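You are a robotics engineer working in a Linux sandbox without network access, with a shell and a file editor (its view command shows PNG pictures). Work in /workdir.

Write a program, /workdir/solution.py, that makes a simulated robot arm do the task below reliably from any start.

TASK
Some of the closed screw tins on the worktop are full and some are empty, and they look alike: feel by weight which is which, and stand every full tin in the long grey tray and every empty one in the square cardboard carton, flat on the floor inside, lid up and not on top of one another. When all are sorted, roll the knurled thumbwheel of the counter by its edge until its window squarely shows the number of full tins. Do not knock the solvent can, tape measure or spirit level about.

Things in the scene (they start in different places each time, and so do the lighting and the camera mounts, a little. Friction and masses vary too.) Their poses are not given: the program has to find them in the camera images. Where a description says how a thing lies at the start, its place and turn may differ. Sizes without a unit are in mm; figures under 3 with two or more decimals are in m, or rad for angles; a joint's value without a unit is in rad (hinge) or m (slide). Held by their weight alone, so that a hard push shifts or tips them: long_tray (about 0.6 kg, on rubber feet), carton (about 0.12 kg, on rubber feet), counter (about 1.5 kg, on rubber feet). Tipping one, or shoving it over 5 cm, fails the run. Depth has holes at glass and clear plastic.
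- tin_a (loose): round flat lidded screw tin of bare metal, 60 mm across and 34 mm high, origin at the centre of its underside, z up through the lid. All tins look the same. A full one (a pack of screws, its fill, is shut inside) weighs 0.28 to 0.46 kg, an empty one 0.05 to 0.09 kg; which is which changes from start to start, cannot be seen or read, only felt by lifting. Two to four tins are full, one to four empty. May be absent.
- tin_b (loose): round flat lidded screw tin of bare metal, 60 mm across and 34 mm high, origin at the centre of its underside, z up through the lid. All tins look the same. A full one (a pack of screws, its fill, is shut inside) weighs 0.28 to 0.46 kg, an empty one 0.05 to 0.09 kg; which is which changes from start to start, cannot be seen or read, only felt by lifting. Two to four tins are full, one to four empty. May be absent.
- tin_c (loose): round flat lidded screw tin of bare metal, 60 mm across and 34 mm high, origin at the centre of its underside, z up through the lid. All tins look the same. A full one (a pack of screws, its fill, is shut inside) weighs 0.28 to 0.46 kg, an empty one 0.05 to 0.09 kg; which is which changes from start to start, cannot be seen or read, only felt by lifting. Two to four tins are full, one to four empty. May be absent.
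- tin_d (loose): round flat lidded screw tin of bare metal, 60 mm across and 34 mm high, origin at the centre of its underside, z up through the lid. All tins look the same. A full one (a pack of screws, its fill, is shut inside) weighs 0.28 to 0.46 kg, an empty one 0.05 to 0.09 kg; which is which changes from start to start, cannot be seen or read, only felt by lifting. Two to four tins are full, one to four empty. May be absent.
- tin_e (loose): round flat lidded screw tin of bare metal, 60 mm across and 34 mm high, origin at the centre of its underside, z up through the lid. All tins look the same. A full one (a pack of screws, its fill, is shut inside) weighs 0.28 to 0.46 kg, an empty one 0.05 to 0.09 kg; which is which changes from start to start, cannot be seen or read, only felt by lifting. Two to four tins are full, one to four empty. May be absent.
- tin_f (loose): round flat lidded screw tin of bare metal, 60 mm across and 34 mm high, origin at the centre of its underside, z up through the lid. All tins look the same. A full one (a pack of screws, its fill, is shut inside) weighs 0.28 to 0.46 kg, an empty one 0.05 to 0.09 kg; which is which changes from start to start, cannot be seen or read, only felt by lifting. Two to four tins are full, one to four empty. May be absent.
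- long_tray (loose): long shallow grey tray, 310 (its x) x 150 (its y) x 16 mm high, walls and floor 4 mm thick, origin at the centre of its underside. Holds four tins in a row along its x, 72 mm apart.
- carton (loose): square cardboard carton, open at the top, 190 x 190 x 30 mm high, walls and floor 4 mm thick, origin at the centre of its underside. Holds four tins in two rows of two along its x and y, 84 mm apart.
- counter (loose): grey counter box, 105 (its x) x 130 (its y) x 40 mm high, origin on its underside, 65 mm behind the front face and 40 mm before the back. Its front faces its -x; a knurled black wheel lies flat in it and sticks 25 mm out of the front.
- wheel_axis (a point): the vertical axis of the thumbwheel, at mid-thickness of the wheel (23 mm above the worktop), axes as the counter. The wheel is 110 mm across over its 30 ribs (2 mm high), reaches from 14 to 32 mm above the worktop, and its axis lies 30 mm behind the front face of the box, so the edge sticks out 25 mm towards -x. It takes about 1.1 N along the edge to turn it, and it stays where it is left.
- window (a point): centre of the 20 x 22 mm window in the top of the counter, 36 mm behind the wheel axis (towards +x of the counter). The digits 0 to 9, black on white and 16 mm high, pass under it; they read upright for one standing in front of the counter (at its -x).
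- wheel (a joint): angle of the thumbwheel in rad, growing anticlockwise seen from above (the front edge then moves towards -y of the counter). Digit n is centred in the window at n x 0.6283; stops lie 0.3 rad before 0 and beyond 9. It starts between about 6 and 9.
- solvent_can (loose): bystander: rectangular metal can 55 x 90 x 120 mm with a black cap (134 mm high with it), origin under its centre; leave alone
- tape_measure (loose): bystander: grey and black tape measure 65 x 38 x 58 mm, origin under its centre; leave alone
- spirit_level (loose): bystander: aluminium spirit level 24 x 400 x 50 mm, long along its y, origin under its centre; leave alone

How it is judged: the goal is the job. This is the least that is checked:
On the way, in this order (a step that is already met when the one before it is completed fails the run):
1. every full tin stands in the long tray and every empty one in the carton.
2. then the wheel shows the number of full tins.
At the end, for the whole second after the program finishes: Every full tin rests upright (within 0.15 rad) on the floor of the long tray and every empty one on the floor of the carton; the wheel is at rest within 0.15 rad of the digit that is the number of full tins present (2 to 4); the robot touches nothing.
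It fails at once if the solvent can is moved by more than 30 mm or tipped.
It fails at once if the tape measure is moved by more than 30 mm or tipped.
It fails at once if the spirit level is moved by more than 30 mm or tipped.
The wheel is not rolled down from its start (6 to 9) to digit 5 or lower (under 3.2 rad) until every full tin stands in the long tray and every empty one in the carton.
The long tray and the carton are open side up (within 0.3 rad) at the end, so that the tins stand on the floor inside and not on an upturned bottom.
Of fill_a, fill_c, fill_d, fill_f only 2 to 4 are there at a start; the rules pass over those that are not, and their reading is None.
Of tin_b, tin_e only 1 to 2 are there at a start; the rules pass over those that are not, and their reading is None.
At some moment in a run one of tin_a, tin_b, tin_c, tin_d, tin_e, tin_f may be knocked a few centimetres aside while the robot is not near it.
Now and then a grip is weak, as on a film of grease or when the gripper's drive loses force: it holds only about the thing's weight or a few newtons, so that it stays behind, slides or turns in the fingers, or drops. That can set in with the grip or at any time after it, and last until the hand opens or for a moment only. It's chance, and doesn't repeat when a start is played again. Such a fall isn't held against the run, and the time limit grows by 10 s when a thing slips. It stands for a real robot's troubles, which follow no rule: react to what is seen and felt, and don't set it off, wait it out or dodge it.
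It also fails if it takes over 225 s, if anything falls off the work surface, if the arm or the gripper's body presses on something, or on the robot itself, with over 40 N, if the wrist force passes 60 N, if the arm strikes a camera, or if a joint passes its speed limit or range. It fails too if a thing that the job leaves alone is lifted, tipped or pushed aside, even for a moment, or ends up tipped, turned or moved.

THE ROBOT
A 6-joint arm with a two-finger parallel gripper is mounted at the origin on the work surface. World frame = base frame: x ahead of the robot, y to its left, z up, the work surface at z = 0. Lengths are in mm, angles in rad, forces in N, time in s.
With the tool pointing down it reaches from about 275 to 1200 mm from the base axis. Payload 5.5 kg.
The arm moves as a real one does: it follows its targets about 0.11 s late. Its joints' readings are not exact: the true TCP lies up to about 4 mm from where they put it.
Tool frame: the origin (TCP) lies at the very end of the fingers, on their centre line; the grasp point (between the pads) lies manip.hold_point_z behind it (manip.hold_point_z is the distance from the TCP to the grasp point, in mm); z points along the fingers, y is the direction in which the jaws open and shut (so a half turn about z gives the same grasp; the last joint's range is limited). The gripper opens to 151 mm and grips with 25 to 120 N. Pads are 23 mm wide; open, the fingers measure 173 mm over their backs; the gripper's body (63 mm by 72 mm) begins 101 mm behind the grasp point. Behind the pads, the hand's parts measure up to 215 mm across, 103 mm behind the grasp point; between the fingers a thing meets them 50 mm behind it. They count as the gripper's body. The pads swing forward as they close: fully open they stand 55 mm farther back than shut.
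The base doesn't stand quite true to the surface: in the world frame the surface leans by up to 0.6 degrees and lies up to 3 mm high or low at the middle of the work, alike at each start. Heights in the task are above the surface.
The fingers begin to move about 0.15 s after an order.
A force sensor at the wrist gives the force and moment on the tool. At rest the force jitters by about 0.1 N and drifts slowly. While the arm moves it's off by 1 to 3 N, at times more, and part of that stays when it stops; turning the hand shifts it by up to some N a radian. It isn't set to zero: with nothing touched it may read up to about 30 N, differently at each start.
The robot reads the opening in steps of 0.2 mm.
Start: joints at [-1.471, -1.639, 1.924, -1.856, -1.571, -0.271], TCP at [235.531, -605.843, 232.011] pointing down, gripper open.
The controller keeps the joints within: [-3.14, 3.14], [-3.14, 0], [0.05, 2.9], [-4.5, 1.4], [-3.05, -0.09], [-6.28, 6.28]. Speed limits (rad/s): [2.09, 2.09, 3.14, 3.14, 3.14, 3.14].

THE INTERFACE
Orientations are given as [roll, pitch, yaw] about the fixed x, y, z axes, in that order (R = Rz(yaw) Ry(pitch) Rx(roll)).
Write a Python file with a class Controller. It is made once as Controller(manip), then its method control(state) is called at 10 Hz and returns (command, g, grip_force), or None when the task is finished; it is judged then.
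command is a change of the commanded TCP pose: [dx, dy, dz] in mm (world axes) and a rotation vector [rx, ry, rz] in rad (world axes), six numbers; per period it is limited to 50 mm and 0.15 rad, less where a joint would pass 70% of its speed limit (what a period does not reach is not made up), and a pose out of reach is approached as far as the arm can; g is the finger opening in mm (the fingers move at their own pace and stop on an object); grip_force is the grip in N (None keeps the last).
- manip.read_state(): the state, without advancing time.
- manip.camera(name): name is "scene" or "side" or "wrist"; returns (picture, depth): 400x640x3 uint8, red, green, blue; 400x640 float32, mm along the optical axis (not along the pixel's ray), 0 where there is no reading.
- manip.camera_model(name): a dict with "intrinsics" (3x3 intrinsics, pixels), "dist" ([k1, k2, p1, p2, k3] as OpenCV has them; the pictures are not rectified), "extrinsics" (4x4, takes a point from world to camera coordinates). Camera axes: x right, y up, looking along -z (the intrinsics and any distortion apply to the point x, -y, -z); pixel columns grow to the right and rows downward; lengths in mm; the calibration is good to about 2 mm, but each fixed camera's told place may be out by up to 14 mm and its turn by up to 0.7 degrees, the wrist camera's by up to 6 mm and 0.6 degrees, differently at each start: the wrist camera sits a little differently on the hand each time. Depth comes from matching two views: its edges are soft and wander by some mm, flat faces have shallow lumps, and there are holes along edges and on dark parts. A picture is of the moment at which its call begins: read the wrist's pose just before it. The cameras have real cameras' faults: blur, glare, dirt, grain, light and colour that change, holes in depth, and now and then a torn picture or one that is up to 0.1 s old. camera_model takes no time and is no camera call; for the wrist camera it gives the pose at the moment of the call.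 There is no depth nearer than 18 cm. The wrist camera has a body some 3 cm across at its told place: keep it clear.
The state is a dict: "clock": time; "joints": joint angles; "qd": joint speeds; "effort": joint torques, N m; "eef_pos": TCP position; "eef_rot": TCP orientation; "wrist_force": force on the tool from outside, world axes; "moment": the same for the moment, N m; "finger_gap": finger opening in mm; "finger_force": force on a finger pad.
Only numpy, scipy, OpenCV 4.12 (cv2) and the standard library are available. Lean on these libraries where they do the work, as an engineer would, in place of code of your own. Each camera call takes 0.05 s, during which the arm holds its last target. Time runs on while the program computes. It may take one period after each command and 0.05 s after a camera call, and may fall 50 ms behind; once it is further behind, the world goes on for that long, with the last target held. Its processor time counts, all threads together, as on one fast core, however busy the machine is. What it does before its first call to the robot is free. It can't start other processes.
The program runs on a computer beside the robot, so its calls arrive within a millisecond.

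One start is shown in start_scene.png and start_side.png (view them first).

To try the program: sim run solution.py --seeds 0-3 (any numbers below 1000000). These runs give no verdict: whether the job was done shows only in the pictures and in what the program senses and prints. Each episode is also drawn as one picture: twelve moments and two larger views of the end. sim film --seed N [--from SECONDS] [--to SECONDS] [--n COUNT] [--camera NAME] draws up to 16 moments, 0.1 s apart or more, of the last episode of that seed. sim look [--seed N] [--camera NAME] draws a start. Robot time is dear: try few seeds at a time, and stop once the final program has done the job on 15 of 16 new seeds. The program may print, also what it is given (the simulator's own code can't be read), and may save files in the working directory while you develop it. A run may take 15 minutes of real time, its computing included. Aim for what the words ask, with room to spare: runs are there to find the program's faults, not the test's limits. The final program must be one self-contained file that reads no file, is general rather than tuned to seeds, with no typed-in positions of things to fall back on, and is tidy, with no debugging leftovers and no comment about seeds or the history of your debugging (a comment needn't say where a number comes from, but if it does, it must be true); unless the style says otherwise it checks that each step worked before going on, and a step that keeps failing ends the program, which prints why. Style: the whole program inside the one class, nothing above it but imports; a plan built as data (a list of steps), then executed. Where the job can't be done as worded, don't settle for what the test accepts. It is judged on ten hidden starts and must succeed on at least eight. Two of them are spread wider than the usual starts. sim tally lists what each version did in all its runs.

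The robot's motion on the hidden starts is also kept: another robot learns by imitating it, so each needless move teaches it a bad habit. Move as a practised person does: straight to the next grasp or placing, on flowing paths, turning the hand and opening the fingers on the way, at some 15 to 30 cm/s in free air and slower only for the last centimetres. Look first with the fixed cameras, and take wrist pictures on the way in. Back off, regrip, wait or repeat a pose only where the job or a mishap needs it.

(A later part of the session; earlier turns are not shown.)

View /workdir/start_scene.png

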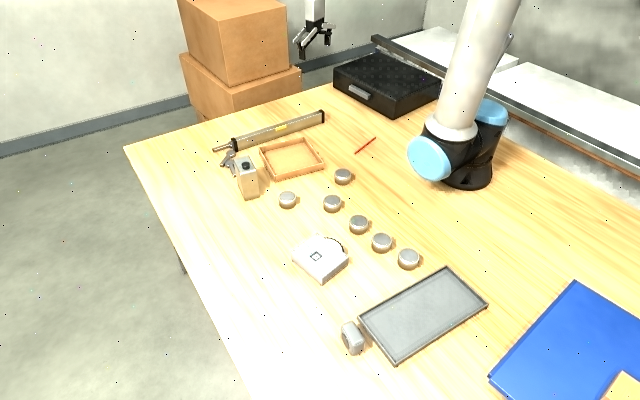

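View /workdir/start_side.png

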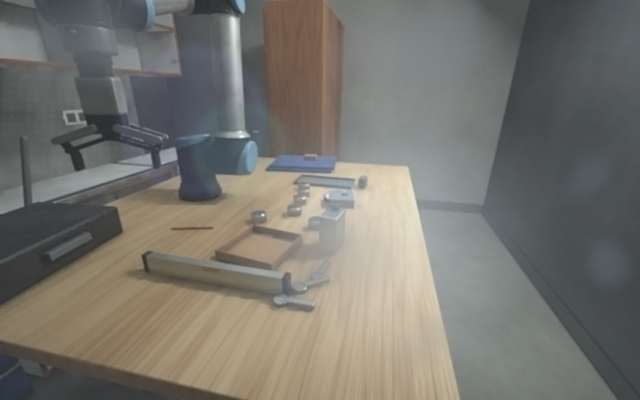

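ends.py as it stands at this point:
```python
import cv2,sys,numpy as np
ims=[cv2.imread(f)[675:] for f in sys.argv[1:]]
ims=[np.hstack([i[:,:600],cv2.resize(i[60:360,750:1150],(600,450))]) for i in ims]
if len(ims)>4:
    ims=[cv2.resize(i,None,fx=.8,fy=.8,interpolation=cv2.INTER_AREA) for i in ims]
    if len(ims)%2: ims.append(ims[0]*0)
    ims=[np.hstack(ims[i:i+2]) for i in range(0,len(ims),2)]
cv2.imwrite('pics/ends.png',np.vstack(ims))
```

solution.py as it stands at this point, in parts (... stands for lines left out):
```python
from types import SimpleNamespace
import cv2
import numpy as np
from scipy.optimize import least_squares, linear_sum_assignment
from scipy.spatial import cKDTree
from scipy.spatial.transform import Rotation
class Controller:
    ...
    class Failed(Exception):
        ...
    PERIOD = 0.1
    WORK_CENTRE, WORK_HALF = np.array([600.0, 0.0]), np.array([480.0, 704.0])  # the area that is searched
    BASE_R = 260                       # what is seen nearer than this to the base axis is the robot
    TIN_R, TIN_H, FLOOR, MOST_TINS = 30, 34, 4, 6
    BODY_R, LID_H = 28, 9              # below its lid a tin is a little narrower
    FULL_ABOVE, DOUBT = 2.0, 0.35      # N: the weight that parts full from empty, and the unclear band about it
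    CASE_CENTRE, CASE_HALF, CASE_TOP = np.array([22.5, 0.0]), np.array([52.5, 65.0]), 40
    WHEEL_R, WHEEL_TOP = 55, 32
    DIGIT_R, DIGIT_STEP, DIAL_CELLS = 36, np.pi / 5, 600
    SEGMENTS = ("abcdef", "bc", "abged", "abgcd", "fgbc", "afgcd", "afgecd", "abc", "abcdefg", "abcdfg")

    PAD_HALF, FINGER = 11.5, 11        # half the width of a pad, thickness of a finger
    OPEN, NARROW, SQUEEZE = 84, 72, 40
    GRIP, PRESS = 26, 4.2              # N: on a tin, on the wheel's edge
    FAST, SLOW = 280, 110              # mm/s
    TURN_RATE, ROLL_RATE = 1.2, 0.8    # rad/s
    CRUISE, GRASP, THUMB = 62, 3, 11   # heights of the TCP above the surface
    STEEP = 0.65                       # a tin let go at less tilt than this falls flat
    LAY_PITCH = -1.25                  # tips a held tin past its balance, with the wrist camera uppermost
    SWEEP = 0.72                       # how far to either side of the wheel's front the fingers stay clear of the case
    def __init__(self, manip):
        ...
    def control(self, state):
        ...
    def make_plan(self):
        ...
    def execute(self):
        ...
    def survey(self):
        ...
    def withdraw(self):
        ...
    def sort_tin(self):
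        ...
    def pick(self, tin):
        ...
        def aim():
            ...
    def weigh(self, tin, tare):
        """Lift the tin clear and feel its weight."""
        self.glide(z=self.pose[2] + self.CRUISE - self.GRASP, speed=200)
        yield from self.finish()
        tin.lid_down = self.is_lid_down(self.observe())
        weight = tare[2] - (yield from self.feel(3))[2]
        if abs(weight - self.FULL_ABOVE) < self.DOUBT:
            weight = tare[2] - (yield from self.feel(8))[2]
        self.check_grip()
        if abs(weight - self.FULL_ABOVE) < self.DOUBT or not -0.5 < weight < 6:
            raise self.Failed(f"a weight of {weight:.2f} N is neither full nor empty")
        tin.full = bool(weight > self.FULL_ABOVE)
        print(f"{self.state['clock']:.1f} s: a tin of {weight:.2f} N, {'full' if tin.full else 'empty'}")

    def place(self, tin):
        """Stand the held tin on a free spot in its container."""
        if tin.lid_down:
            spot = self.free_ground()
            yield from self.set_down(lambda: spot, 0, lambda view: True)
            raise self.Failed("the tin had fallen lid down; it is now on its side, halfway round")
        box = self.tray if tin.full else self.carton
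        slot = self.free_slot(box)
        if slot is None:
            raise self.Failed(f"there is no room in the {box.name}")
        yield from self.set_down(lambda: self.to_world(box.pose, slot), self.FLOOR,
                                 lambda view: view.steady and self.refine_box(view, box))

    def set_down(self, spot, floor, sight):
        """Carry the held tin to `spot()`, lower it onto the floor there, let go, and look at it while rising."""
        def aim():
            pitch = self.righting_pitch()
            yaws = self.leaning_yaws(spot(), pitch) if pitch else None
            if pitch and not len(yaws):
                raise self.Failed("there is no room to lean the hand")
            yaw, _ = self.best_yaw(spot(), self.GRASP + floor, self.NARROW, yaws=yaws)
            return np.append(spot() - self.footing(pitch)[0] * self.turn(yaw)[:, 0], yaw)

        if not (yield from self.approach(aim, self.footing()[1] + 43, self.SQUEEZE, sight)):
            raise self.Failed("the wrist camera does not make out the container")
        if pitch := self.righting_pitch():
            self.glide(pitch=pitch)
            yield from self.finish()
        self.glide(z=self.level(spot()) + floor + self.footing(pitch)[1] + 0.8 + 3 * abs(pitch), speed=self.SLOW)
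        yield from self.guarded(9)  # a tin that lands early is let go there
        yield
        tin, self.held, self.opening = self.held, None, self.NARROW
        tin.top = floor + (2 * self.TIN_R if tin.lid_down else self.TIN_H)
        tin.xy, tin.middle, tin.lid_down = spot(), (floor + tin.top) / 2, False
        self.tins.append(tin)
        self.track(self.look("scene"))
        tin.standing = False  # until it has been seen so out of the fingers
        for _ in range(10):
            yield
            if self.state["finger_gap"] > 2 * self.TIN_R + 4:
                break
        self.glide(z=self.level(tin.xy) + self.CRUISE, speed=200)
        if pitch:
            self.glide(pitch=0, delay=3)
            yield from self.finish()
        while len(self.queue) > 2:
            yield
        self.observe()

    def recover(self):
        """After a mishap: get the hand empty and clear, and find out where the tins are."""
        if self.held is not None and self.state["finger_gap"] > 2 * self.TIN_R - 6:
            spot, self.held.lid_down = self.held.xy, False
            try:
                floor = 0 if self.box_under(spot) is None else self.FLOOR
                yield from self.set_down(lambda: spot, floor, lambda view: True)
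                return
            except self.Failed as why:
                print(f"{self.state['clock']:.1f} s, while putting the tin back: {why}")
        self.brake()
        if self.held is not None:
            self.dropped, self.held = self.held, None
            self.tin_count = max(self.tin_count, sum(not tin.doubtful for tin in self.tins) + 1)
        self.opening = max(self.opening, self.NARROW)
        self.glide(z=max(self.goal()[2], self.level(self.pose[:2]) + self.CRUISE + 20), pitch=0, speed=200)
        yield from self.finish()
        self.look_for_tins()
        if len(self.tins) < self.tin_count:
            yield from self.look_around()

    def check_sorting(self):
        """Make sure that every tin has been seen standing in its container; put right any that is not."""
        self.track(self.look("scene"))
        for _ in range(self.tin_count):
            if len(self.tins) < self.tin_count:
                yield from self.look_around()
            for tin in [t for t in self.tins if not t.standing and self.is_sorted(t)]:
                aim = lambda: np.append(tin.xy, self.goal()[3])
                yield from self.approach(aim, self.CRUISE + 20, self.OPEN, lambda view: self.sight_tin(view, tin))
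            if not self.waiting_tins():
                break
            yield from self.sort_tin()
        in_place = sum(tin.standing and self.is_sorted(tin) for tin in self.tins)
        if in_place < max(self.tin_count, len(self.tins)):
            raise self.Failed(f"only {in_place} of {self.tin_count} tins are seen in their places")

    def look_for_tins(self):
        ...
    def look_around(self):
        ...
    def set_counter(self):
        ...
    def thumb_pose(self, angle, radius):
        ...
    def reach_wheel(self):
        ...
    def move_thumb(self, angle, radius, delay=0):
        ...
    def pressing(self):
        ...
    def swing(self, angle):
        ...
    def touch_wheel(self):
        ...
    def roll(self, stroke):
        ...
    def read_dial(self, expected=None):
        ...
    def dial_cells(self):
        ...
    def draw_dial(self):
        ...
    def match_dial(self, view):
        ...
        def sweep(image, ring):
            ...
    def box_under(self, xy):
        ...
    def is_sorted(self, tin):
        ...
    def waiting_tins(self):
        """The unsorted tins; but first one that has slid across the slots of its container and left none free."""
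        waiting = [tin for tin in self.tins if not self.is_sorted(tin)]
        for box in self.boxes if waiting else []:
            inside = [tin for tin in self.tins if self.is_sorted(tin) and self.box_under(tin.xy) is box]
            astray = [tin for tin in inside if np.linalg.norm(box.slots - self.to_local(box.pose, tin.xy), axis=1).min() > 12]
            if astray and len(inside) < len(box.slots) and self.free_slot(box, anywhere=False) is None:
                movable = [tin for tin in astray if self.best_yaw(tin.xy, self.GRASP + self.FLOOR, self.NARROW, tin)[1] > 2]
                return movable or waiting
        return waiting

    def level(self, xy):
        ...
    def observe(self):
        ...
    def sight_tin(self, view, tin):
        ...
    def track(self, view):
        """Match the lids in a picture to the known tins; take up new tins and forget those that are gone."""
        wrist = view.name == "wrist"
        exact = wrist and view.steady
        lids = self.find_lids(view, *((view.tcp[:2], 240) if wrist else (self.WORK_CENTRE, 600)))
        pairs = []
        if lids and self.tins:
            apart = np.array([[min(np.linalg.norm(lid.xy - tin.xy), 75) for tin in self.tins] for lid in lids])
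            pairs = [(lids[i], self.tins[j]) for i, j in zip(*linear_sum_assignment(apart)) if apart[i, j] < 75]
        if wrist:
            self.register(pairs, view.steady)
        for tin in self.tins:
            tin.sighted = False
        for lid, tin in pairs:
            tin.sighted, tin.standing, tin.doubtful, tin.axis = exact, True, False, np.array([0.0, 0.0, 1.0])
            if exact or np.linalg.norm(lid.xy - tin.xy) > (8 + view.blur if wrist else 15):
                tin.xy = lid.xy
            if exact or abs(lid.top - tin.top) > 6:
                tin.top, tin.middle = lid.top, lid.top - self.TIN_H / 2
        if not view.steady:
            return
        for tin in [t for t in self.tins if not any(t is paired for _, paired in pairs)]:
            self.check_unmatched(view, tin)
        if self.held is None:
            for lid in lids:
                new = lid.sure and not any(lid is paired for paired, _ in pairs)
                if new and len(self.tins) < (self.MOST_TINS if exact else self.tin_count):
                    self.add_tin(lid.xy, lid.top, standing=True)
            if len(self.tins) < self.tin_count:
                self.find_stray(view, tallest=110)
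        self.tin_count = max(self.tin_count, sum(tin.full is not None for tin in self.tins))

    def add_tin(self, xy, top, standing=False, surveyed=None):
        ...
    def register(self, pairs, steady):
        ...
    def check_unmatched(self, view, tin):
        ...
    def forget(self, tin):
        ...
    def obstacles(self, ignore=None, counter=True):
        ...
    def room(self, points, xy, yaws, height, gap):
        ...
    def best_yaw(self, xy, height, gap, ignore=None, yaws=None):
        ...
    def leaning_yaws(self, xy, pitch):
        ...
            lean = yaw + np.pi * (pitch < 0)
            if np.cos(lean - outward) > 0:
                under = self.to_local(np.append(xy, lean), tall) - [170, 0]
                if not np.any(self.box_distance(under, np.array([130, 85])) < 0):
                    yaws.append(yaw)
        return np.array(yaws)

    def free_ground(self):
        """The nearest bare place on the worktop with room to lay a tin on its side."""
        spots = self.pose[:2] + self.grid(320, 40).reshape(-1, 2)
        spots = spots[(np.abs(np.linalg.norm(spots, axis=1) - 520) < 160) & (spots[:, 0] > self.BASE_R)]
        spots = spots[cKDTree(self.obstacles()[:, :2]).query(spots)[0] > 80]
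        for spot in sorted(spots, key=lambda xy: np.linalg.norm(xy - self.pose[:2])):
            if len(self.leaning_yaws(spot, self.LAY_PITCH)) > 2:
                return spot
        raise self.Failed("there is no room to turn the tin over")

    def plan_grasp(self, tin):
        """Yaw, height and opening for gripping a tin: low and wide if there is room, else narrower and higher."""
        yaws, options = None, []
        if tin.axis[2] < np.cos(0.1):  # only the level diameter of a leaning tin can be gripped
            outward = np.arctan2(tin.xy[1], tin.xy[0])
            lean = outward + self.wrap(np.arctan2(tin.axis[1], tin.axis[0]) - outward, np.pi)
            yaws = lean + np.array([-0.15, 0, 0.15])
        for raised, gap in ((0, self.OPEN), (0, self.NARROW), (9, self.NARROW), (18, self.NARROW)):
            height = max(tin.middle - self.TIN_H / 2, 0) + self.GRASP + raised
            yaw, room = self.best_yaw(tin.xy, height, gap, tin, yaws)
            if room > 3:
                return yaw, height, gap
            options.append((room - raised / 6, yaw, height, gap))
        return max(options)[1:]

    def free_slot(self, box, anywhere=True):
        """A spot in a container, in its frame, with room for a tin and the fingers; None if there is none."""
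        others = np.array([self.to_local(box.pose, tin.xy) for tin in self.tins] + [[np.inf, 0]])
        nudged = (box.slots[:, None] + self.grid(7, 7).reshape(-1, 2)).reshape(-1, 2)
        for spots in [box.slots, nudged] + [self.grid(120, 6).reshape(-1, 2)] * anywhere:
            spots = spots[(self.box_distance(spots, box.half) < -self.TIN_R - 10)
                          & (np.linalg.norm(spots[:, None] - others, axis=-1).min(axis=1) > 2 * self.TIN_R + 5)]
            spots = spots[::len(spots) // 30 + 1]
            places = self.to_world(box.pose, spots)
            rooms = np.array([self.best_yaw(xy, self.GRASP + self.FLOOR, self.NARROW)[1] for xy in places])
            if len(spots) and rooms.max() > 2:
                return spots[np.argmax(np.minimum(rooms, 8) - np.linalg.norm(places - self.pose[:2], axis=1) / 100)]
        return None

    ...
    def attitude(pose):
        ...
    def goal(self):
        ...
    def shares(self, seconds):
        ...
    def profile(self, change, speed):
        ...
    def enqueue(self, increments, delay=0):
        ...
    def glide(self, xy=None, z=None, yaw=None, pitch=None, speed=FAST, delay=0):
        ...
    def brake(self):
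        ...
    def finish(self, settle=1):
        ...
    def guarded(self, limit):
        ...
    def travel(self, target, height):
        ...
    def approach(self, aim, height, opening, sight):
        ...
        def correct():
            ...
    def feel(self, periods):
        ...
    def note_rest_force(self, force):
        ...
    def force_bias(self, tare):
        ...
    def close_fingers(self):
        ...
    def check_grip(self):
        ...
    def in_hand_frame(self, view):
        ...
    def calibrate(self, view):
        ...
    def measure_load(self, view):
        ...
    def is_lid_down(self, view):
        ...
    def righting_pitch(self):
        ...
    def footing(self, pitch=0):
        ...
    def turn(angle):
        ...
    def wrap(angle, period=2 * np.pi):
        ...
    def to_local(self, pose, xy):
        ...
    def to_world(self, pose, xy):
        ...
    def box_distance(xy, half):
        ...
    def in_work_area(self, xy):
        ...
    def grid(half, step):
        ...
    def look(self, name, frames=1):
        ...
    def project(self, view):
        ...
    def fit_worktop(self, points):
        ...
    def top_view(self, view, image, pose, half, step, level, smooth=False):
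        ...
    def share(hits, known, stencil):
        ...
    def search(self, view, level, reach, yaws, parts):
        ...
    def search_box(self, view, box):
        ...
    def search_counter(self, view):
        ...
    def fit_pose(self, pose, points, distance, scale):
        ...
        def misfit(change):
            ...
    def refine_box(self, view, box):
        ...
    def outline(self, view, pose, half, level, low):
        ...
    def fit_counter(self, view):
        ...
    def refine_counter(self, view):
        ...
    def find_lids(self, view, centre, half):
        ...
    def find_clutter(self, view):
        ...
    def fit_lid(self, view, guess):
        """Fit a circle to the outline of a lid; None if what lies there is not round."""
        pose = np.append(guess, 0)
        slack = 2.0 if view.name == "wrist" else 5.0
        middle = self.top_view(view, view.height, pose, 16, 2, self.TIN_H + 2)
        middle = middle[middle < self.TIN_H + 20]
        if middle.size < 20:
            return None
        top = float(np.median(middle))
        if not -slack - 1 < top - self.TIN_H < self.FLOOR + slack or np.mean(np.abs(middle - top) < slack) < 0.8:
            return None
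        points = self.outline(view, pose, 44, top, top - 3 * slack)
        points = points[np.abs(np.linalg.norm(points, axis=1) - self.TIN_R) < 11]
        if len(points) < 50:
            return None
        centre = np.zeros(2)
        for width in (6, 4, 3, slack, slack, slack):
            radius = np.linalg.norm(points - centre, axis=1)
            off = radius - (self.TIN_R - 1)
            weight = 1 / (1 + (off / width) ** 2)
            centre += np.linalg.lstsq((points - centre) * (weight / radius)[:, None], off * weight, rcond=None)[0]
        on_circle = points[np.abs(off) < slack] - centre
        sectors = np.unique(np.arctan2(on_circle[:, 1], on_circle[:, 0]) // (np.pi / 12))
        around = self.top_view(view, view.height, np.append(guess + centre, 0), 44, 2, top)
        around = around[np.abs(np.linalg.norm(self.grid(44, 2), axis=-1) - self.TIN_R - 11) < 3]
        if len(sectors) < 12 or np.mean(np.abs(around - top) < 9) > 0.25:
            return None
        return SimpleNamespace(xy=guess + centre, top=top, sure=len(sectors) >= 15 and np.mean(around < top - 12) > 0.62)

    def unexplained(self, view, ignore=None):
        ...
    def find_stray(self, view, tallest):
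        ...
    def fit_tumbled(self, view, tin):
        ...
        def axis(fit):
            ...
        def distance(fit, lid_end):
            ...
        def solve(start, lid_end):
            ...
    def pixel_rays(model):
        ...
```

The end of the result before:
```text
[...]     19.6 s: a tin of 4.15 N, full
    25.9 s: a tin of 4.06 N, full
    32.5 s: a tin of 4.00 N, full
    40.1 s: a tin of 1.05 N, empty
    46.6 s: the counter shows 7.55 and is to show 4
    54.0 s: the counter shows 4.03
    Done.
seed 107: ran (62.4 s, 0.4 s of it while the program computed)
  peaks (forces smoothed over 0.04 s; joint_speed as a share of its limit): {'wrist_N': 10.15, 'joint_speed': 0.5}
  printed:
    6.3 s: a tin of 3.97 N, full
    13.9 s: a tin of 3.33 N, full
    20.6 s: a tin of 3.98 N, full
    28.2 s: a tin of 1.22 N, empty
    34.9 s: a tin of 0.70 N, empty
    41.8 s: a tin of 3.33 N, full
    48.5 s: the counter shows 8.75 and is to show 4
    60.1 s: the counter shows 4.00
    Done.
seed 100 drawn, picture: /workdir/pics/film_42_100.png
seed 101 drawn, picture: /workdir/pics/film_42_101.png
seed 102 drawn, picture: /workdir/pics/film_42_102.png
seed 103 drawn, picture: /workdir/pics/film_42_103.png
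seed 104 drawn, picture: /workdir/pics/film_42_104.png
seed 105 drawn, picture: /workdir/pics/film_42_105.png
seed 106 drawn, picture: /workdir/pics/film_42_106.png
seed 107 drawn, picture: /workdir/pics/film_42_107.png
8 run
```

```bash
cd /workdir; python3 ends.py pics/film_42_*.png; sim film --seed 101 --from 38 --to 56 --n 16 --camera wrist
```

View /workdir/pics/ends.png

View /workdir/pics/part_7_101.png

```text
picture: /workdir/pics/part_7_101.png
```

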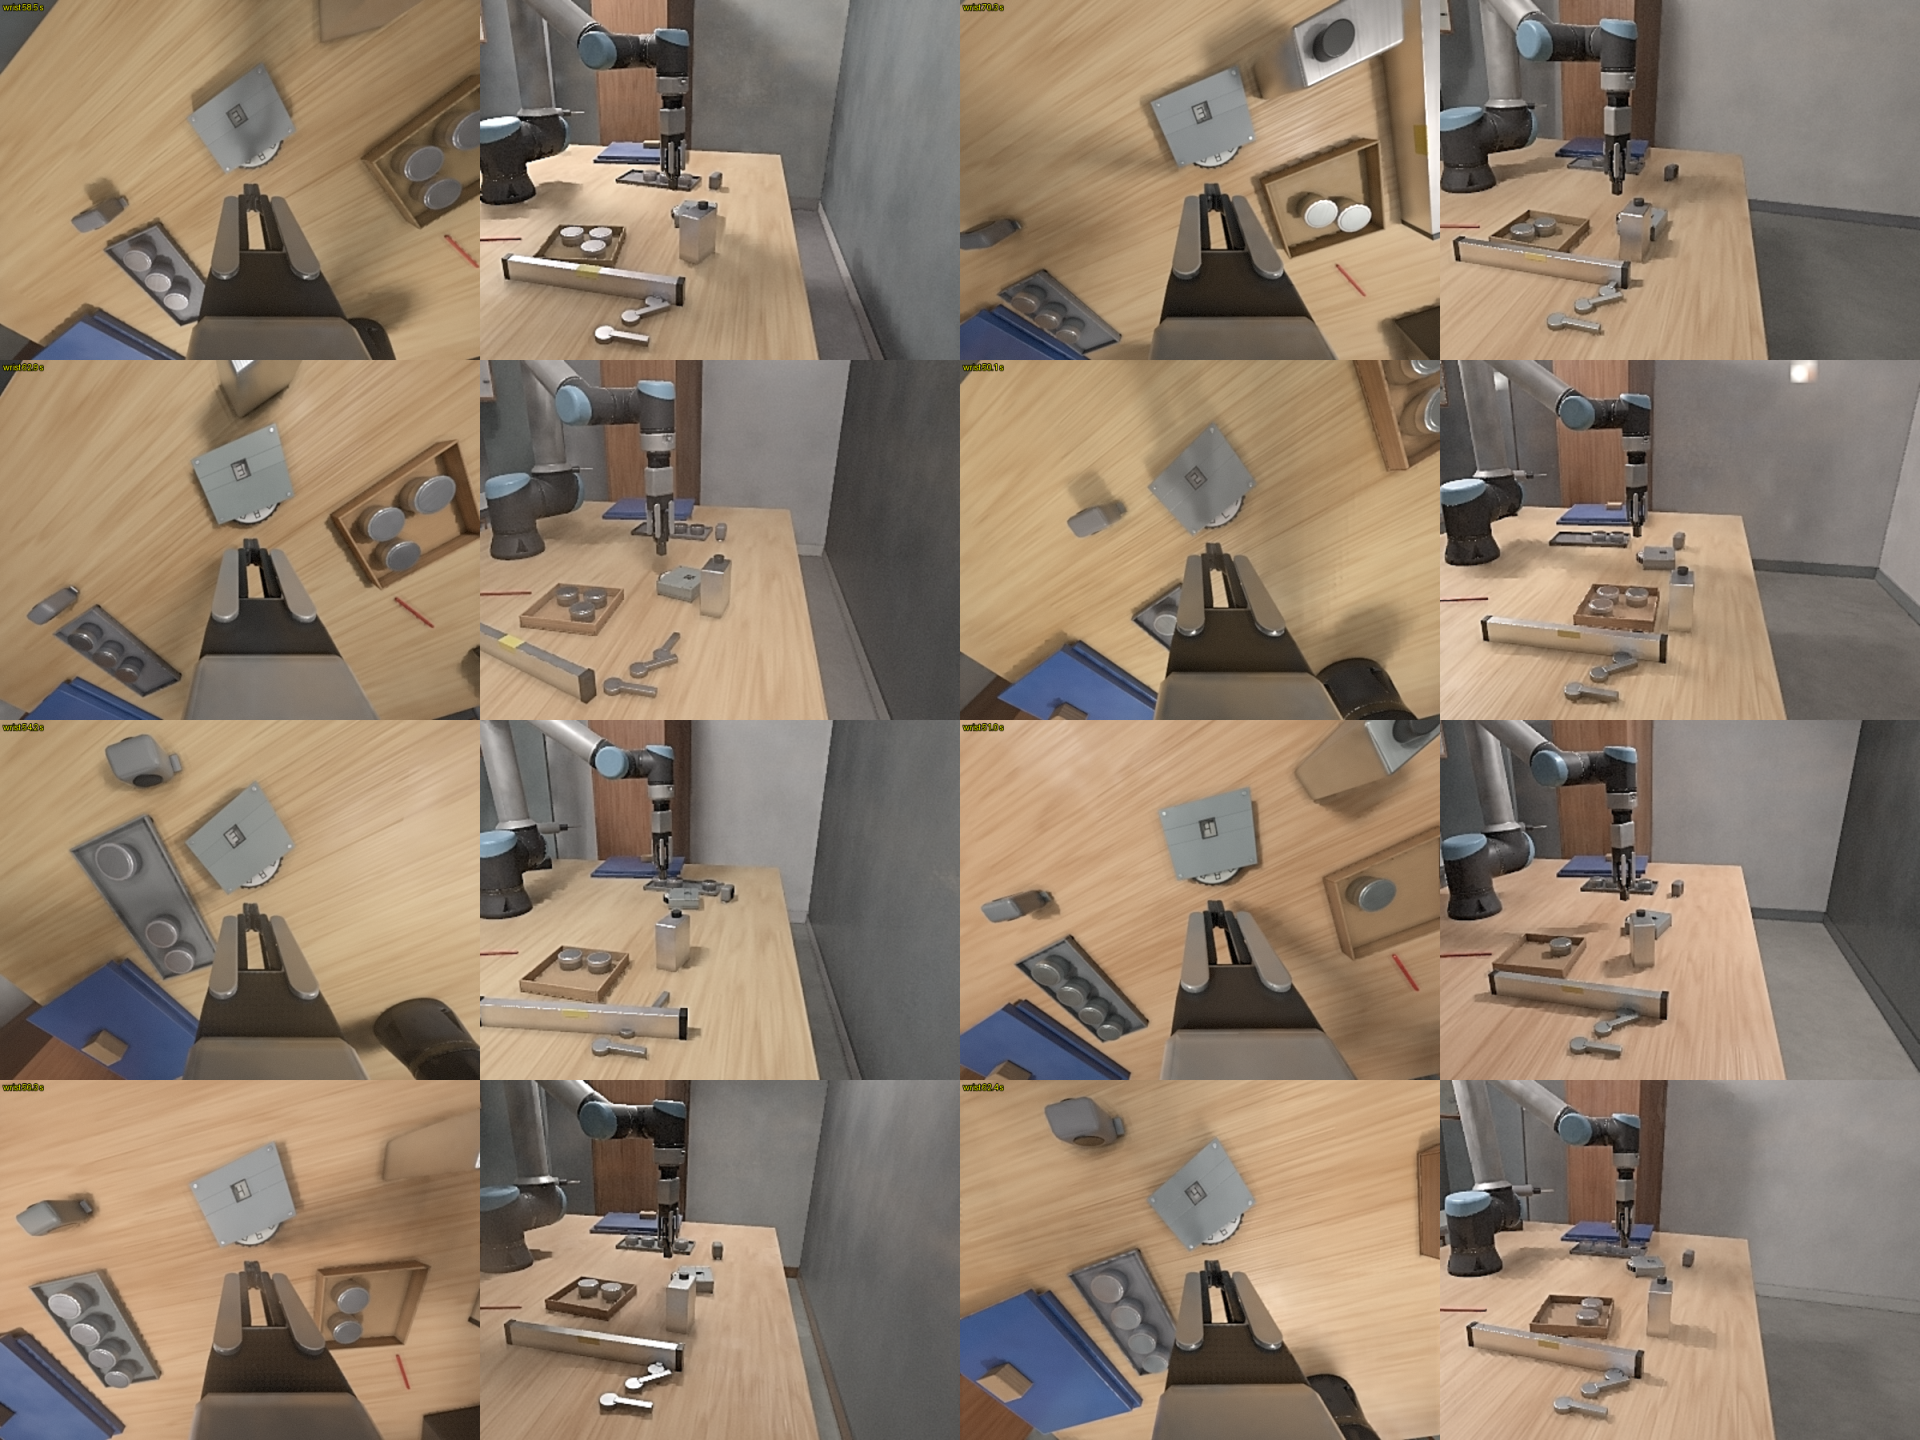

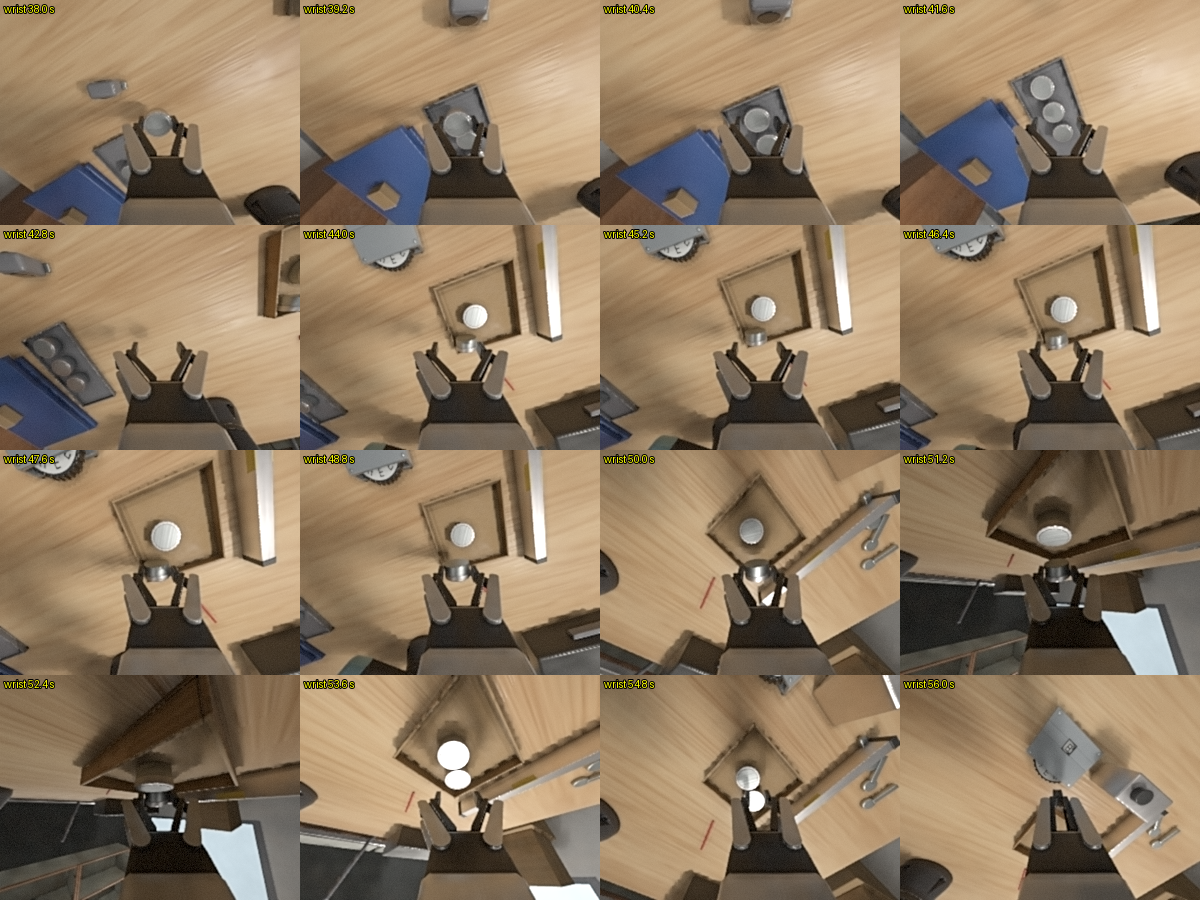

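```bash
cd /workdir; sim film --seed 101 --from 30.5 --to 34.25 --n 16 --camera wrist; sim film --seed 101 --from 16 --to 46 --n 16 --camera side
```

View /workdir/pics/part_8_101.png

View /workdir/pics/part_9_101.png

```text
picture: /workdir/pics/part_8_101.png
picture: /workdir/pics/part_9_101.png
```

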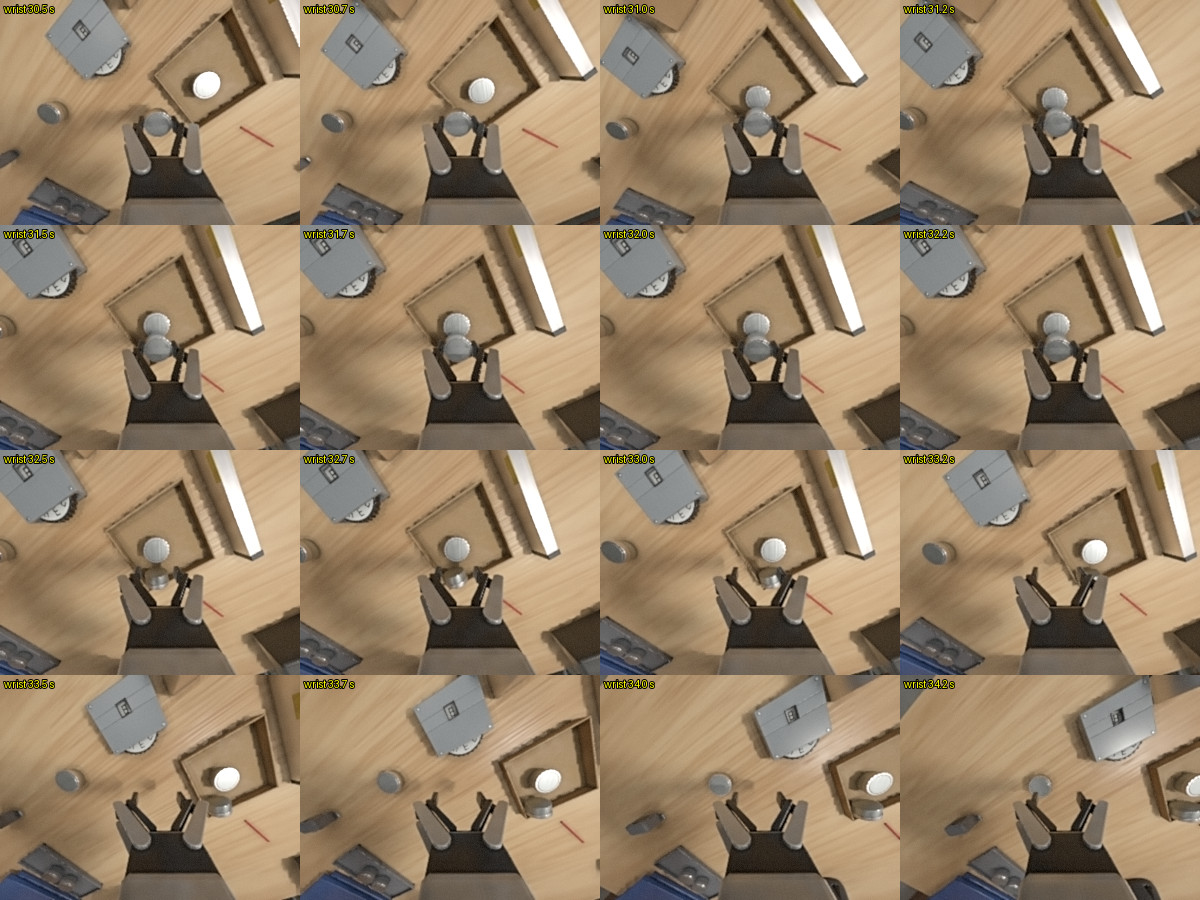

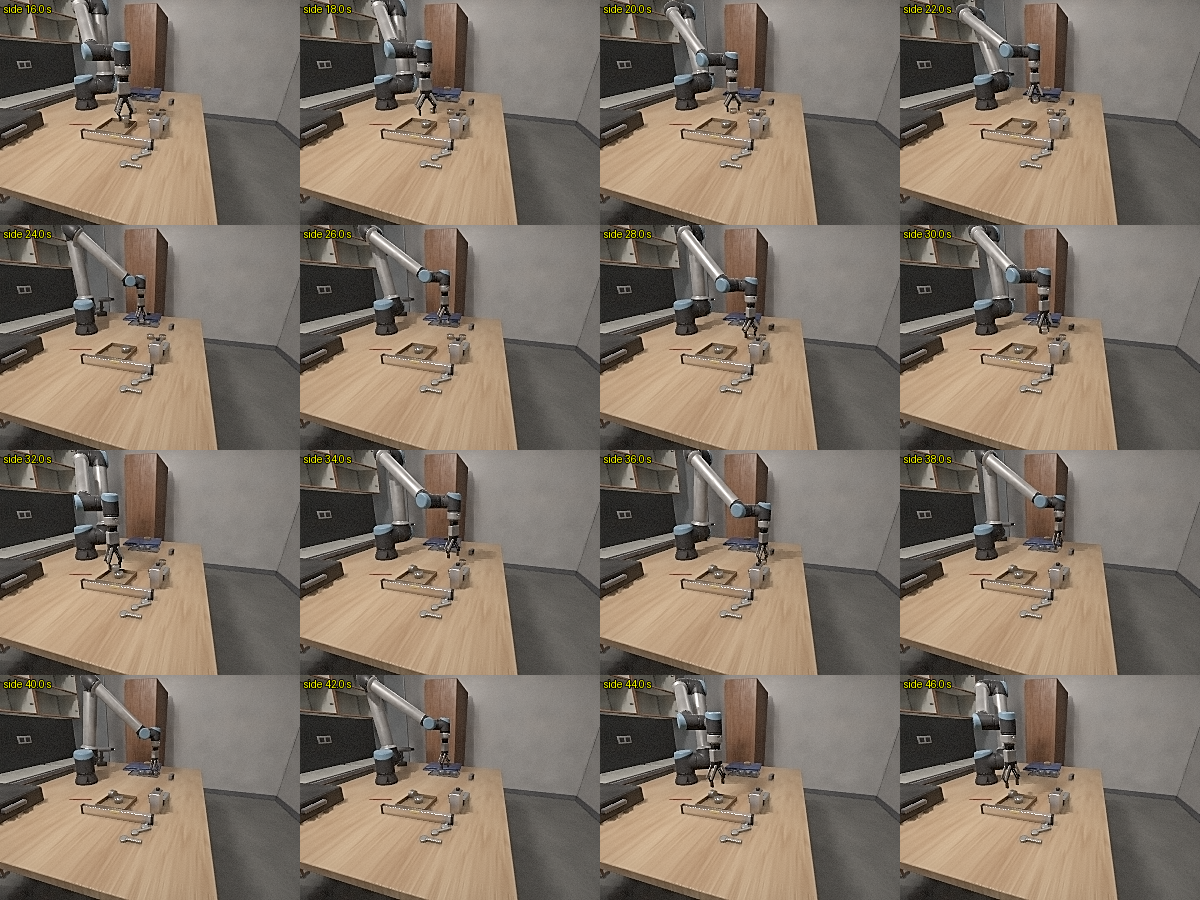

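```bash
cd /workdir; cat > x.py <<'E'
class Controller(Dev):
    def make_plan(s): return super().make_plan()[:4]
    def track(s,v):
        super().track(v)
        print('   t',round(s.state['clock'],1),v.name,round(v.blur),v.tcp.round(),[(s.to_local(s.carton.pose,t.xy).round().tolist(),t.standing) for t in s.tins if t.full is False]) if s.state['clock']>15 else 0
    def free_slot(s,b,anywhere=True):
        r=super().free_slot(b,anywhere); print('   slot',b.name,anywhere,r); return r
E
python3 mkdev.py x.py; sim run dev.py --seeds 101
```

```text
seed 101: ran (34.04 s, 0.39 s of it while the program computed)
  peaks (forces smoothed over 0.04 s; joint_speed as a share of its limit): {'wrist_N': 30.75, 'joint_speed': 0.33}
  printed:
    5.8 s: a tin of 4.36 N, full
       slot tray True [35.5  0. ]
    13.6 s: a tin of 0.59 N, empty
       slot carton True [38. 38.]
       t 15.5 wrist 28 [ 487. -224.   60.] []
       t 15.9 wrist 1 [ 481. -282.   53.] []
       t 16.9 scene 0 [ 481. -277.    8.] [([38.0, 38.0], True)]
       t 17.5 wrist 0 [ 481. -277.   33.] [([39.0, 37.0], True)]
       t 18.7 wrist 27 [438. -67.  61.] [([39.0, 37.0], True)]
       t 19.1 wrist 1 [426. -12.  53.] [([39.0, 37.0], True)]
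       t 21.1 wrist 0 [430.  -8.  60.] [([39.0, 37.0], True)]
    21.4 s: a tin of 3.86 N, full
       slot tray True [-35.5   0. ]
       t 23.0 wrist 28 [379. 340.  61.] [([39.0, 37.0], True)]
       t 23.5 wrist 1 [370. 396.  53.] [([39.0, 37.0], True)]
       t 24.3 scene 0 [367. 397.   7.] [([39.0, 37.0], True)]
       t 25.0 wrist 0 [367. 397.  33.] [([39.0, 37.0], True)]
       t 26.7 wrist 27 [538.  69.  60.] [([39.0, 37.0], True)]
       t 27.2 wrist 1 [564.  20.  52.] [([39.0, 37.0], True)]
       t 29.1 wrist 0 [567.  19.  59.] [([39.0, 37.0], True)]
    29.5 s: a tin of 0.78 N, empty
       slot carton True [-38.  38.]
       moved 30.8 wrist 28 [ 497. -267.] [-41. -18.]
       t 30.8 wrist 28 [ 434. -222.   60.] [([-1.0, 18.0], True)]
       t 31.4 wrist 0 [ 406. -273.   47.] [([-2.0, 17.0], True)]
       t 32.1 scene 0 [ 405. -273.   44.] [([-1.0, 18.0], True), ([-38.0, 38.0], True)]
       t 32.5 wrist 0 [ 404. -273.   47.] [([-1.0, 18.0], True), ([-38.0, 38.0], False)]
    Done.
    run 19 fix [ 0.8 -1.3  2.5] [-15.3  -9.4] n 5 0
      final [('carton', [3.0, 15.0])] 37.5  final [659.  41.] 33.4  final [('tray', [-41.0, -5.0])] 38.4  final [('tray', [34.0, -4.0])] 37.6
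seed 101 drawn, picture: /workdir/pics/film_43_101.png
1 run
```

```bash
cd /workdir; python3 - <<'E'
s=open('solution.py').read()
def rep(a,b,n=1):
    global s
    assert s.count(a)==n,(a,s.count(a)); s=s.replace(a,b)
def between(a,b,new):
    global s
    i=s.index(a);j=s.index(b,i);s=s[:i]+new+s[j:]
between("    def place(self, tin):","    def set_down",'''    def place(self, tin):
        """Stand the held tin on a free spot in its container."""
        def spot():
            nonlocal slot
            if slot is not None and self.nearest_tin(self.to_world(box.pose, slot)) < 2 * self.TIN_R + 3:
                slot = self.free_slot(box, anywhere=False)
            if slot is None:
                raise self.Failed(f"there is no free spot in the {box.name}")
            return self.to_world(box.pose, slot)

        if tin.lid_down:
            ground = self.free_ground(self.LAY_PITCH)
            yield from self.set_down(lambda: ground, 0, lambda view: True)
            raise self.Failed("the tin had fallen lid down; it is now on its side, halfway round")
        box = self.tray if tin.full else self.carton
        slot = self.free_slot(box)
        yield from self.set_down(spot, self.FLOOR, lambda view: view.steady and self.refine_box(view, box))

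''')
rep('''        self.glide(z=self.level(spot()) + floor + self.footing(pitch)[1] + 0.8 + 3 * abs(pitch), speed=self.SLOW)
        yield from self.guarded(9)  # a tin that lands early is let go there
''','''        xy = spot()
        down = self.level(xy) + floor + self.footing(pitch)[1] + 0.8 + 3 * abs(pitch)
        self.glide(z=down, speed=self.SLOW)
        if not (yield from self.guarded(9)) and self.pose[2] > down + 14:
            self.glide(z=self.level(xy) + self.CRUISE + 15, pitch=0)
            yield from self.finish()
            self.observe()
            raise self.Failed("the tin met something on the way down")
''')
rep("tin.xy, tin.middle, tin.lid_down = spot(), (floor","tin.xy, tin.middle, tin.lid_down = xy, (floor")
rep('''            spot, self.held.lid_down = self.held.xy, False
            try:
                floor = 0 if self.box_under(spot) is None else self.FLOOR
                yield from self.set_down(lambda: spot, floor, lambda view: True)
''','''            try:
                ground, self.held.lid_down = self.free_ground(self.righting_pitch() * (not self.held.lid_down)), False
                self.brake()
                yield from self.set_down(lambda: ground, 0, lambda view: True)
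'''.replace("ground, self.held.lid_down = self.free_ground(self.righting_pitch() * (not self.held.lid_down)), False\n                self.brake()","self.held.lid_down = False\n                self.brake()\n                ground = self.free_ground(self.righting_pitch())"))
rep("while putting the tin back","while putting the tin aside")
between("    def free_ground(self):","    def plan_grasp",'''    def free_ground(self, pitch):
        """The nearest bare place on the worktop with room to set a tin down with the hand at this pitch."""
        spots = self.goal()[:2] + self.grid(400, 25).reshape(-1, 2)
        spots = spots[(np.abs(np.linalg.norm(spots, axis=1) - 530) < 170) & (spots[:, 0] > self.BASE_R + 70)]
        spots = spots[cKDTree(self.obstacles()[:, :2]).query(spots)[0] > (80 if pitch else 62)]
        for spot in sorted(spots, key=lambda xy: np.linalg.norm(xy - self.goal()[:2])):
            if self.box_under(spot) is None and (not pitch or len(self.leaning_yaws(spot, pitch)) > 2):
                return spot
        raise self.Failed("there is no room on the worktop to set the tin down")

    def nearest_tin(self, xy):
        """Distance from a point, or from each of several, to the centre of the nearest tin."""
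        centres = np.array([tin.xy for tin in self.tins]).reshape(-1, 2)
        return np.linalg.norm(xy[..., None, :] - centres, axis=-1).min(axis=-1, initial=np.inf)

''')
rep('''        others = np.array([self.to_local(box.pose, tin.xy) for tin in self.tins] + [[np.inf, 0]])
''','')
rep("(np.linalg.norm(spots[:, None] - others, axis=-1).min(axis=1) > 2 * self.TIN_R + 5)]","(self.nearest_tin(self.to_world(box.pose, spots)) > 2 * self.TIN_R + 5)]")
rep('''        weight = tare[2] - (yield from self.feel(3))[2]
''','''        weight = tare[2] - (yield from self.feel(3))[2]
        self.track(self.look("scene"))
''') if 0 else None
rep('''        tin.lid_down = self.is_lid_down(self.observe())
        weight = tare[2] - (yield from self.feel(3))[2]
''','''        self.track(self.look("scene"))
        yield
        tin.lid_down = self.is_lid_down(self.observe())
        weight = tare[2] - (self.state["wrist_force"][2] + 2 * (yield from self.feel(2))[2]) / 3
''') if 0 else None
rep('''        tin.lid_down = self.is_lid_down(self.observe())
''','''        self.track(self.look("scene"))
        tin.lid_down = self.is_lid_down(self.observe())
''')
rep('''            astray = [tin for tin in inside if np.linalg.norm(box.slots - self.to_local(box.pose, tin.xy), axis=1).min() > 12]
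''','''            slots = self.to_world(box.pose, box.slots)
            astray = [tin for tin in inside if np.linalg.norm(slots - tin.xy, axis=1).min() > 12]
''')
open('solution.py','w').write(s)
E
sed -n '/def weigh/,/def check_sorting/p' solution.py; sed -i 's/\[:4\]//' x.py; sed -i '/def track/,+2d' x.py; python3 mkdev.py x.py; sim run dev.py --seeds 101
```

```text
    def weigh(self, tin, tare):
        """Lift the tin clear and feel its weight."""
        self.glide(z=self.pose[2] + self.CRUISE - self.GRASP, speed=200)
        yield from self.finish()
        self.track(self.look("scene"))
        tin.lid_down = self.is_lid_down(self.observe())
        weight = tare[2] - (yield from self.feel(3))[2]
        if abs(weight - self.FULL_ABOVE) < self.DOUBT:
            weight = tare[2] - (yield from self.feel(8))[2]
        self.check_grip()
        if abs(weight - self.FULL_ABOVE) < self.DOUBT or not -0.5 < weight < 6:
            raise self.Failed(f"a weight of {weight:.2f} N is neither full nor empty")
        tin.full = bool(weight > self.FULL_ABOVE)
        print(f"{self.state['clock']:.1f} s: a tin of {weight:.2f} N, {'full' if tin.full else 'empty'}")

    def place(self, tin):
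        """Stand the held tin on a free spot in its container."""
        def spot():
            nonlocal slot
            if slot is not None and self.nearest_tin(self.to_world(box.pose, slot)) < 2 * self.TIN_R + 3:
                slot = self.free_slot(box, anywhere=False)
            if slot is None:
                raise self.Failed(f"there is no free spot in the {box.name}")
            return self.to_world(box.pose, slot)

        if tin.lid_down:
            ground = self.free_ground(self.LAY_PITCH)
            yield from self.set_down(lambda: ground, 0, lambda view: True)
            raise self.Failed("the tin had fallen lid down; it is now on its side, halfway round")
        box = self.tray if tin.full else self.carton
        slot = self.free_slot(box)
        yield from self.set_down(spot, self.FLOOR, lambda view: view.steady and self.refine_box(view, box))

    def set_down(self, spot, floor, sight):
        """Carry the held tin to `spot()`, lower it onto the floor there, let go, and look at it while rising."""
        def aim():
            pitch = self.righting_pitch()
            yaws = self.leaning_yaws(spot(), pitch) if pitch else None
            if pitch and not len(yaws):
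                raise self.Failed("there is no room to lean the hand")
            yaw, _ = self.best_yaw(spot(), self.GRASP + floor, self.NARROW, yaws=yaws)
            return np.append(spot() - self.footing(pitch)[0] * self.turn(yaw)[:, 0], yaw)

        if not (yield from self.approach(aim, self.footing()[1] + 43, self.SQUEEZE, sight)):
            raise self.Failed("the wrist camera does not make out the container")
        if pitch := self.righting_pitch():
            self.glide(pitch=pitch)
            yield from self.finish()
        xy = spot()
        down = self.level(xy) + floor + self.footing(pitch)[1] + 0.8 + 3 * abs(pitch)
        self.glide(z=down, speed=self.SLOW)
        if not (yield from self.guarded(9)) and self.pose[2] > down + 14:
            self.glide(z=self.level(xy) + self.CRUISE + 15, pitch=0)
            yield from self.finish()
            self.observe()
            raise self.Failed("the tin met something on the way down")
        yield
        tin, self.held, self.opening = self.held, None, self.NARROW
        tin.top = floor + (2 * self.TIN_R if tin.lid_down else self.TIN_H)
        tin.xy, tin.middle, tin.lid_down = xy, (floor + tin.top) / 2, False
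        self.tins.append(tin)
        self.track(self.look("scene"))
        tin.standing = False  # until it has been seen so out of the fingers
        for _ in range(10):
            yield
            if self.state["finger_gap"] > 2 * self.TIN_R + 4:
                break
        self.glide(z=self.level(tin.xy) + self.CRUISE, speed=200)
        if pitch:
            self.glide(pitch=0, delay=3)
            yield from self.finish()
        while len(self.queue) > 2:
            yield
        self.observe()

    def recover(self):
        """After a mishap: get the hand empty and clear, and find out where the tins are."""
        if self.held is not None and self.state["finger_gap"] > 2 * self.TIN_R - 6:
            try:
                self.held.lid_down = False
                self.brake()
                ground = self.free_ground(self.righting_pitch())
                yield from self.set_down(lambda: ground, 0, lambda view: True)
                return
            except self.Failed as why:
                print(f"{self.state['clock']:.1f} s, while putting the tin aside: {why}")
        self.brake()
        if self.held is not None:
            self.dropped, self.held = self.held, None
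            self.tin_count = max(self.tin_count, sum(not tin.doubtful for tin in self.tins) + 1)
        self.opening = max(self.opening, self.NARROW)
        self.glide(z=max(self.goal()[2], self.level(self.pose[:2]) + self.CRUISE + 20), pitch=0, speed=200)
        yield from self.finish()
        self.look_for_tins()
        if len(self.tins) < self.tin_count:
            yield from self.look_around()

    def check_sorting(self):
seed 101: ran (58.9 s, 0.4 s of it while the program computed)
  peaks (forces smoothed over 0.04 s; joint_speed as a share of its limit): {'wrist_N': 9.32, 'joint_speed': 0.46}
  printed:
    5.8 s: a tin of 4.73 N, full
       slot tray True [35.5  0. ]
    13.6 s: a tin of 0.74 N, empty
       slot carton True [38. 38.]
    21.5 s: a tin of 3.79 N, full
       slot tray True [-35.5   0. ]
       moved 29.1 scene 0 [ 497. -267.] [-37. -18.]
    29.5 s: a tin of 0.73 N, empty
       slot carton True [-38. -38.]
       slot carton False [ 38. -38.]
    37.7 s: a tin of 3.76 N, full
       slot tray True [106.5   0. ]
       moved 41.3 scene 0 [ 414. -337.] [  2. -21.]
    45.4 s: the counter shows 7.95 and is to show 3
    56.4 s: the counter shows 3.03
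    Done.
    run 20 fix [ 0.9 -1.4  1.9] [-14.8  -9.7] n 5 [(7.95, 0.0), (6.35, 0.0), (4.72, 0.0), (3.05, 0.0), (3.03, 0.0)]
      final [('tray', [-43.0, -0.0])] 38.9  final [('tray', [102.0, -2.0])] 38.4  final [('tray', [28.0, -4.0])] 38.0  final [('carton', [10.0, 27.0])] 36.6  final [('carton', [-35.0, -46.0])] 37.9
seed 101 drawn, picture: /workdir/pics/film_44_101.png
1 run
```

```bash
cd /workdir; python3 - <<'E'
s=open('solution.py').read()
def rep(a,b,n=1):
    global s
    assert s.count(a)==n,(a,s.count(a)); s=s.replace(a,b)
rep("            if exact or np.linalg.norm(lid.xy - tin.xy) > (8 + view.blur if wrist else 15):\n","            if exact or (lid.whole and np.linalg.norm(lid.xy - tin.xy) > (8 + view.blur if wrist else 15)):\n")
rep("        return SimpleNamespace(xy=guess + centre, top=top, sure=len(sectors) >= 15 and np.mean(around < top - 12) > 0.62)","        whole, alone = len(sectors) >= 15, np.mean(around < top - 12) > 0.62\n        return SimpleNamespace(xy=guess + centre, top=top, whole=whole, sure=whole and alone)")
open('solution.py','w').write(s)
E
cat > x.py <<'E'
class Controller(Dev):
    n=0; blind=False; skip=0
    def waiting_tins(s):
        if s.n==1: return [t for t in s.tins if not s.is_sorted(t)]
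        return super().waiting_tins()
    def nearest_tin(s,xy): return np.inf if s.blind else super().nearest_tin(xy)
    def recover(s):
        s.blind=False; yield from super().recover()
    def place(s,tin):
        if not tin.full: s.n+=1
        else: s.skip+=1
        s.want=None
        if not tin.full and s.n==1: s.want=np.zeros(2)
        if tin.full and s.skip==2:
            o=[t for t in s.tins if t.full][0]; s.want=s.to_local(s.tray.pose,o.xy)+[25,0]; s.blind=True
        yield from super().place(tin)
    def free_slot(s,b,anywhere=True):
        if getattr(s,'want',None) is not None: r,s.want=s.want,None
        else: r=super().free_slot(b,anywhere)
        print('   slot',b.name,anywhere,r); return r
E
python3 mkdev.py x.py; sim run dev.py --seeds 4
```

```text
seed 4: stopped at 41.23 s: the force at the wrist passed 60 N (41.23 s, 0.46 s of it while the program computed)
  peaks (forces smoothed over 0.04 s; joint_speed as a share of its limit): {'wrist_N': 60.26, 'joint_speed': 0.51}
  printed:
    5.7 s: a tin of 0.88 N, empty
       slot carton True [0. 0.]
    12.2 s: a tin of 0.68 N, empty
       slot carton True [-45.  45.]
       slot carton False [-45. -45.]
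    18.7 s: a tin of 0.71 N, empty
       slot carton True [-45. -45.]
       slot carton False None
       tumbled 23.4 True [ 562. -250.] 39 [ 0.01 -0.    1.  ]
    25.7 s: a tin of 1.18 N, empty
       slot carton True [ 38. -38.]
    32.9 s: a tin of 3.42 N, full
       slot tray True [35.5  0. ]
    39.7 s: a tin of 4.19 N, full
       slot tray True [61.8594204 -1.0846494]
seed 4 drawn, picture: /workdir/pics/film_45_4.png
1 run
```

```bash
cd /workdir; sed -i 's/GRIP, PRESS = 26, 4.2 /GRIP, PRESS = 25, 4.2 /' solution.py; cat > x.py <<'E'
class Controller(Dev):
    n=0; blind=False; skip=0; calls=0; block=False
    def make_plan(s): return [("t",s.sort_tin,3)]*3+[("w",s.withdraw,1)]
    def nearest_tin(s,xy):
        if s.block and s.held is not None and s.box_distance(s.to_local(s.tray.pose,s.pose[:2]),s.tray.half)<0: return 0*super().nearest_tin(xy)
        return np.inf if s.blind else super().nearest_tin(xy)
    def recover(s):
        s.blind=s.block=False; yield from super().recover()
    def place(s,tin):
        s.skip+=1; s.want=None; s.block=s.skip==1
        if s.skip==3:
            o=[t for t in s.tins if t.full][0]; s.want=s.to_local(s.tray.pose,o.xy)+[25,0]; s.blind=True
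        yield from super().place(tin)
    def free_slot(s,b,anywhere=True):
        if getattr(s,'want',None) is not None: r,s.want=s.want,None
        else: r=super().free_slot(b,anywhere)
        print('   slot',b.name,anywhere,r); return r
E
python3 mkdev.py x.py; sim run dev.py --seeds 3
```

```text
seed 3: stopped at 21.36 s: the force at the wrist passed 60 N (21.36 s, 0.41 s of it while the program computed)
  peaks (forces smoothed over 0.04 s; joint_speed as a share of its limit): {'wrist_N': 60.95, 'joint_speed': 0.34}
  printed:
    5.4 s: a tin of 4.56 N, full
       slot tray True [-106.5    0. ]
       slot tray False None
    10.2 s, t: there is no free spot in the tray
    13.1 s: a tin of 4.40 N, full
       slot tray True [-106.5    0. ]
    19.6 s: a tin of 3.78 N, full
       slot tray True [-82.02041732  -4.0284761 ]
seed 3 drawn, picture: /workdir/pics/film_46_3.png
1 run
```

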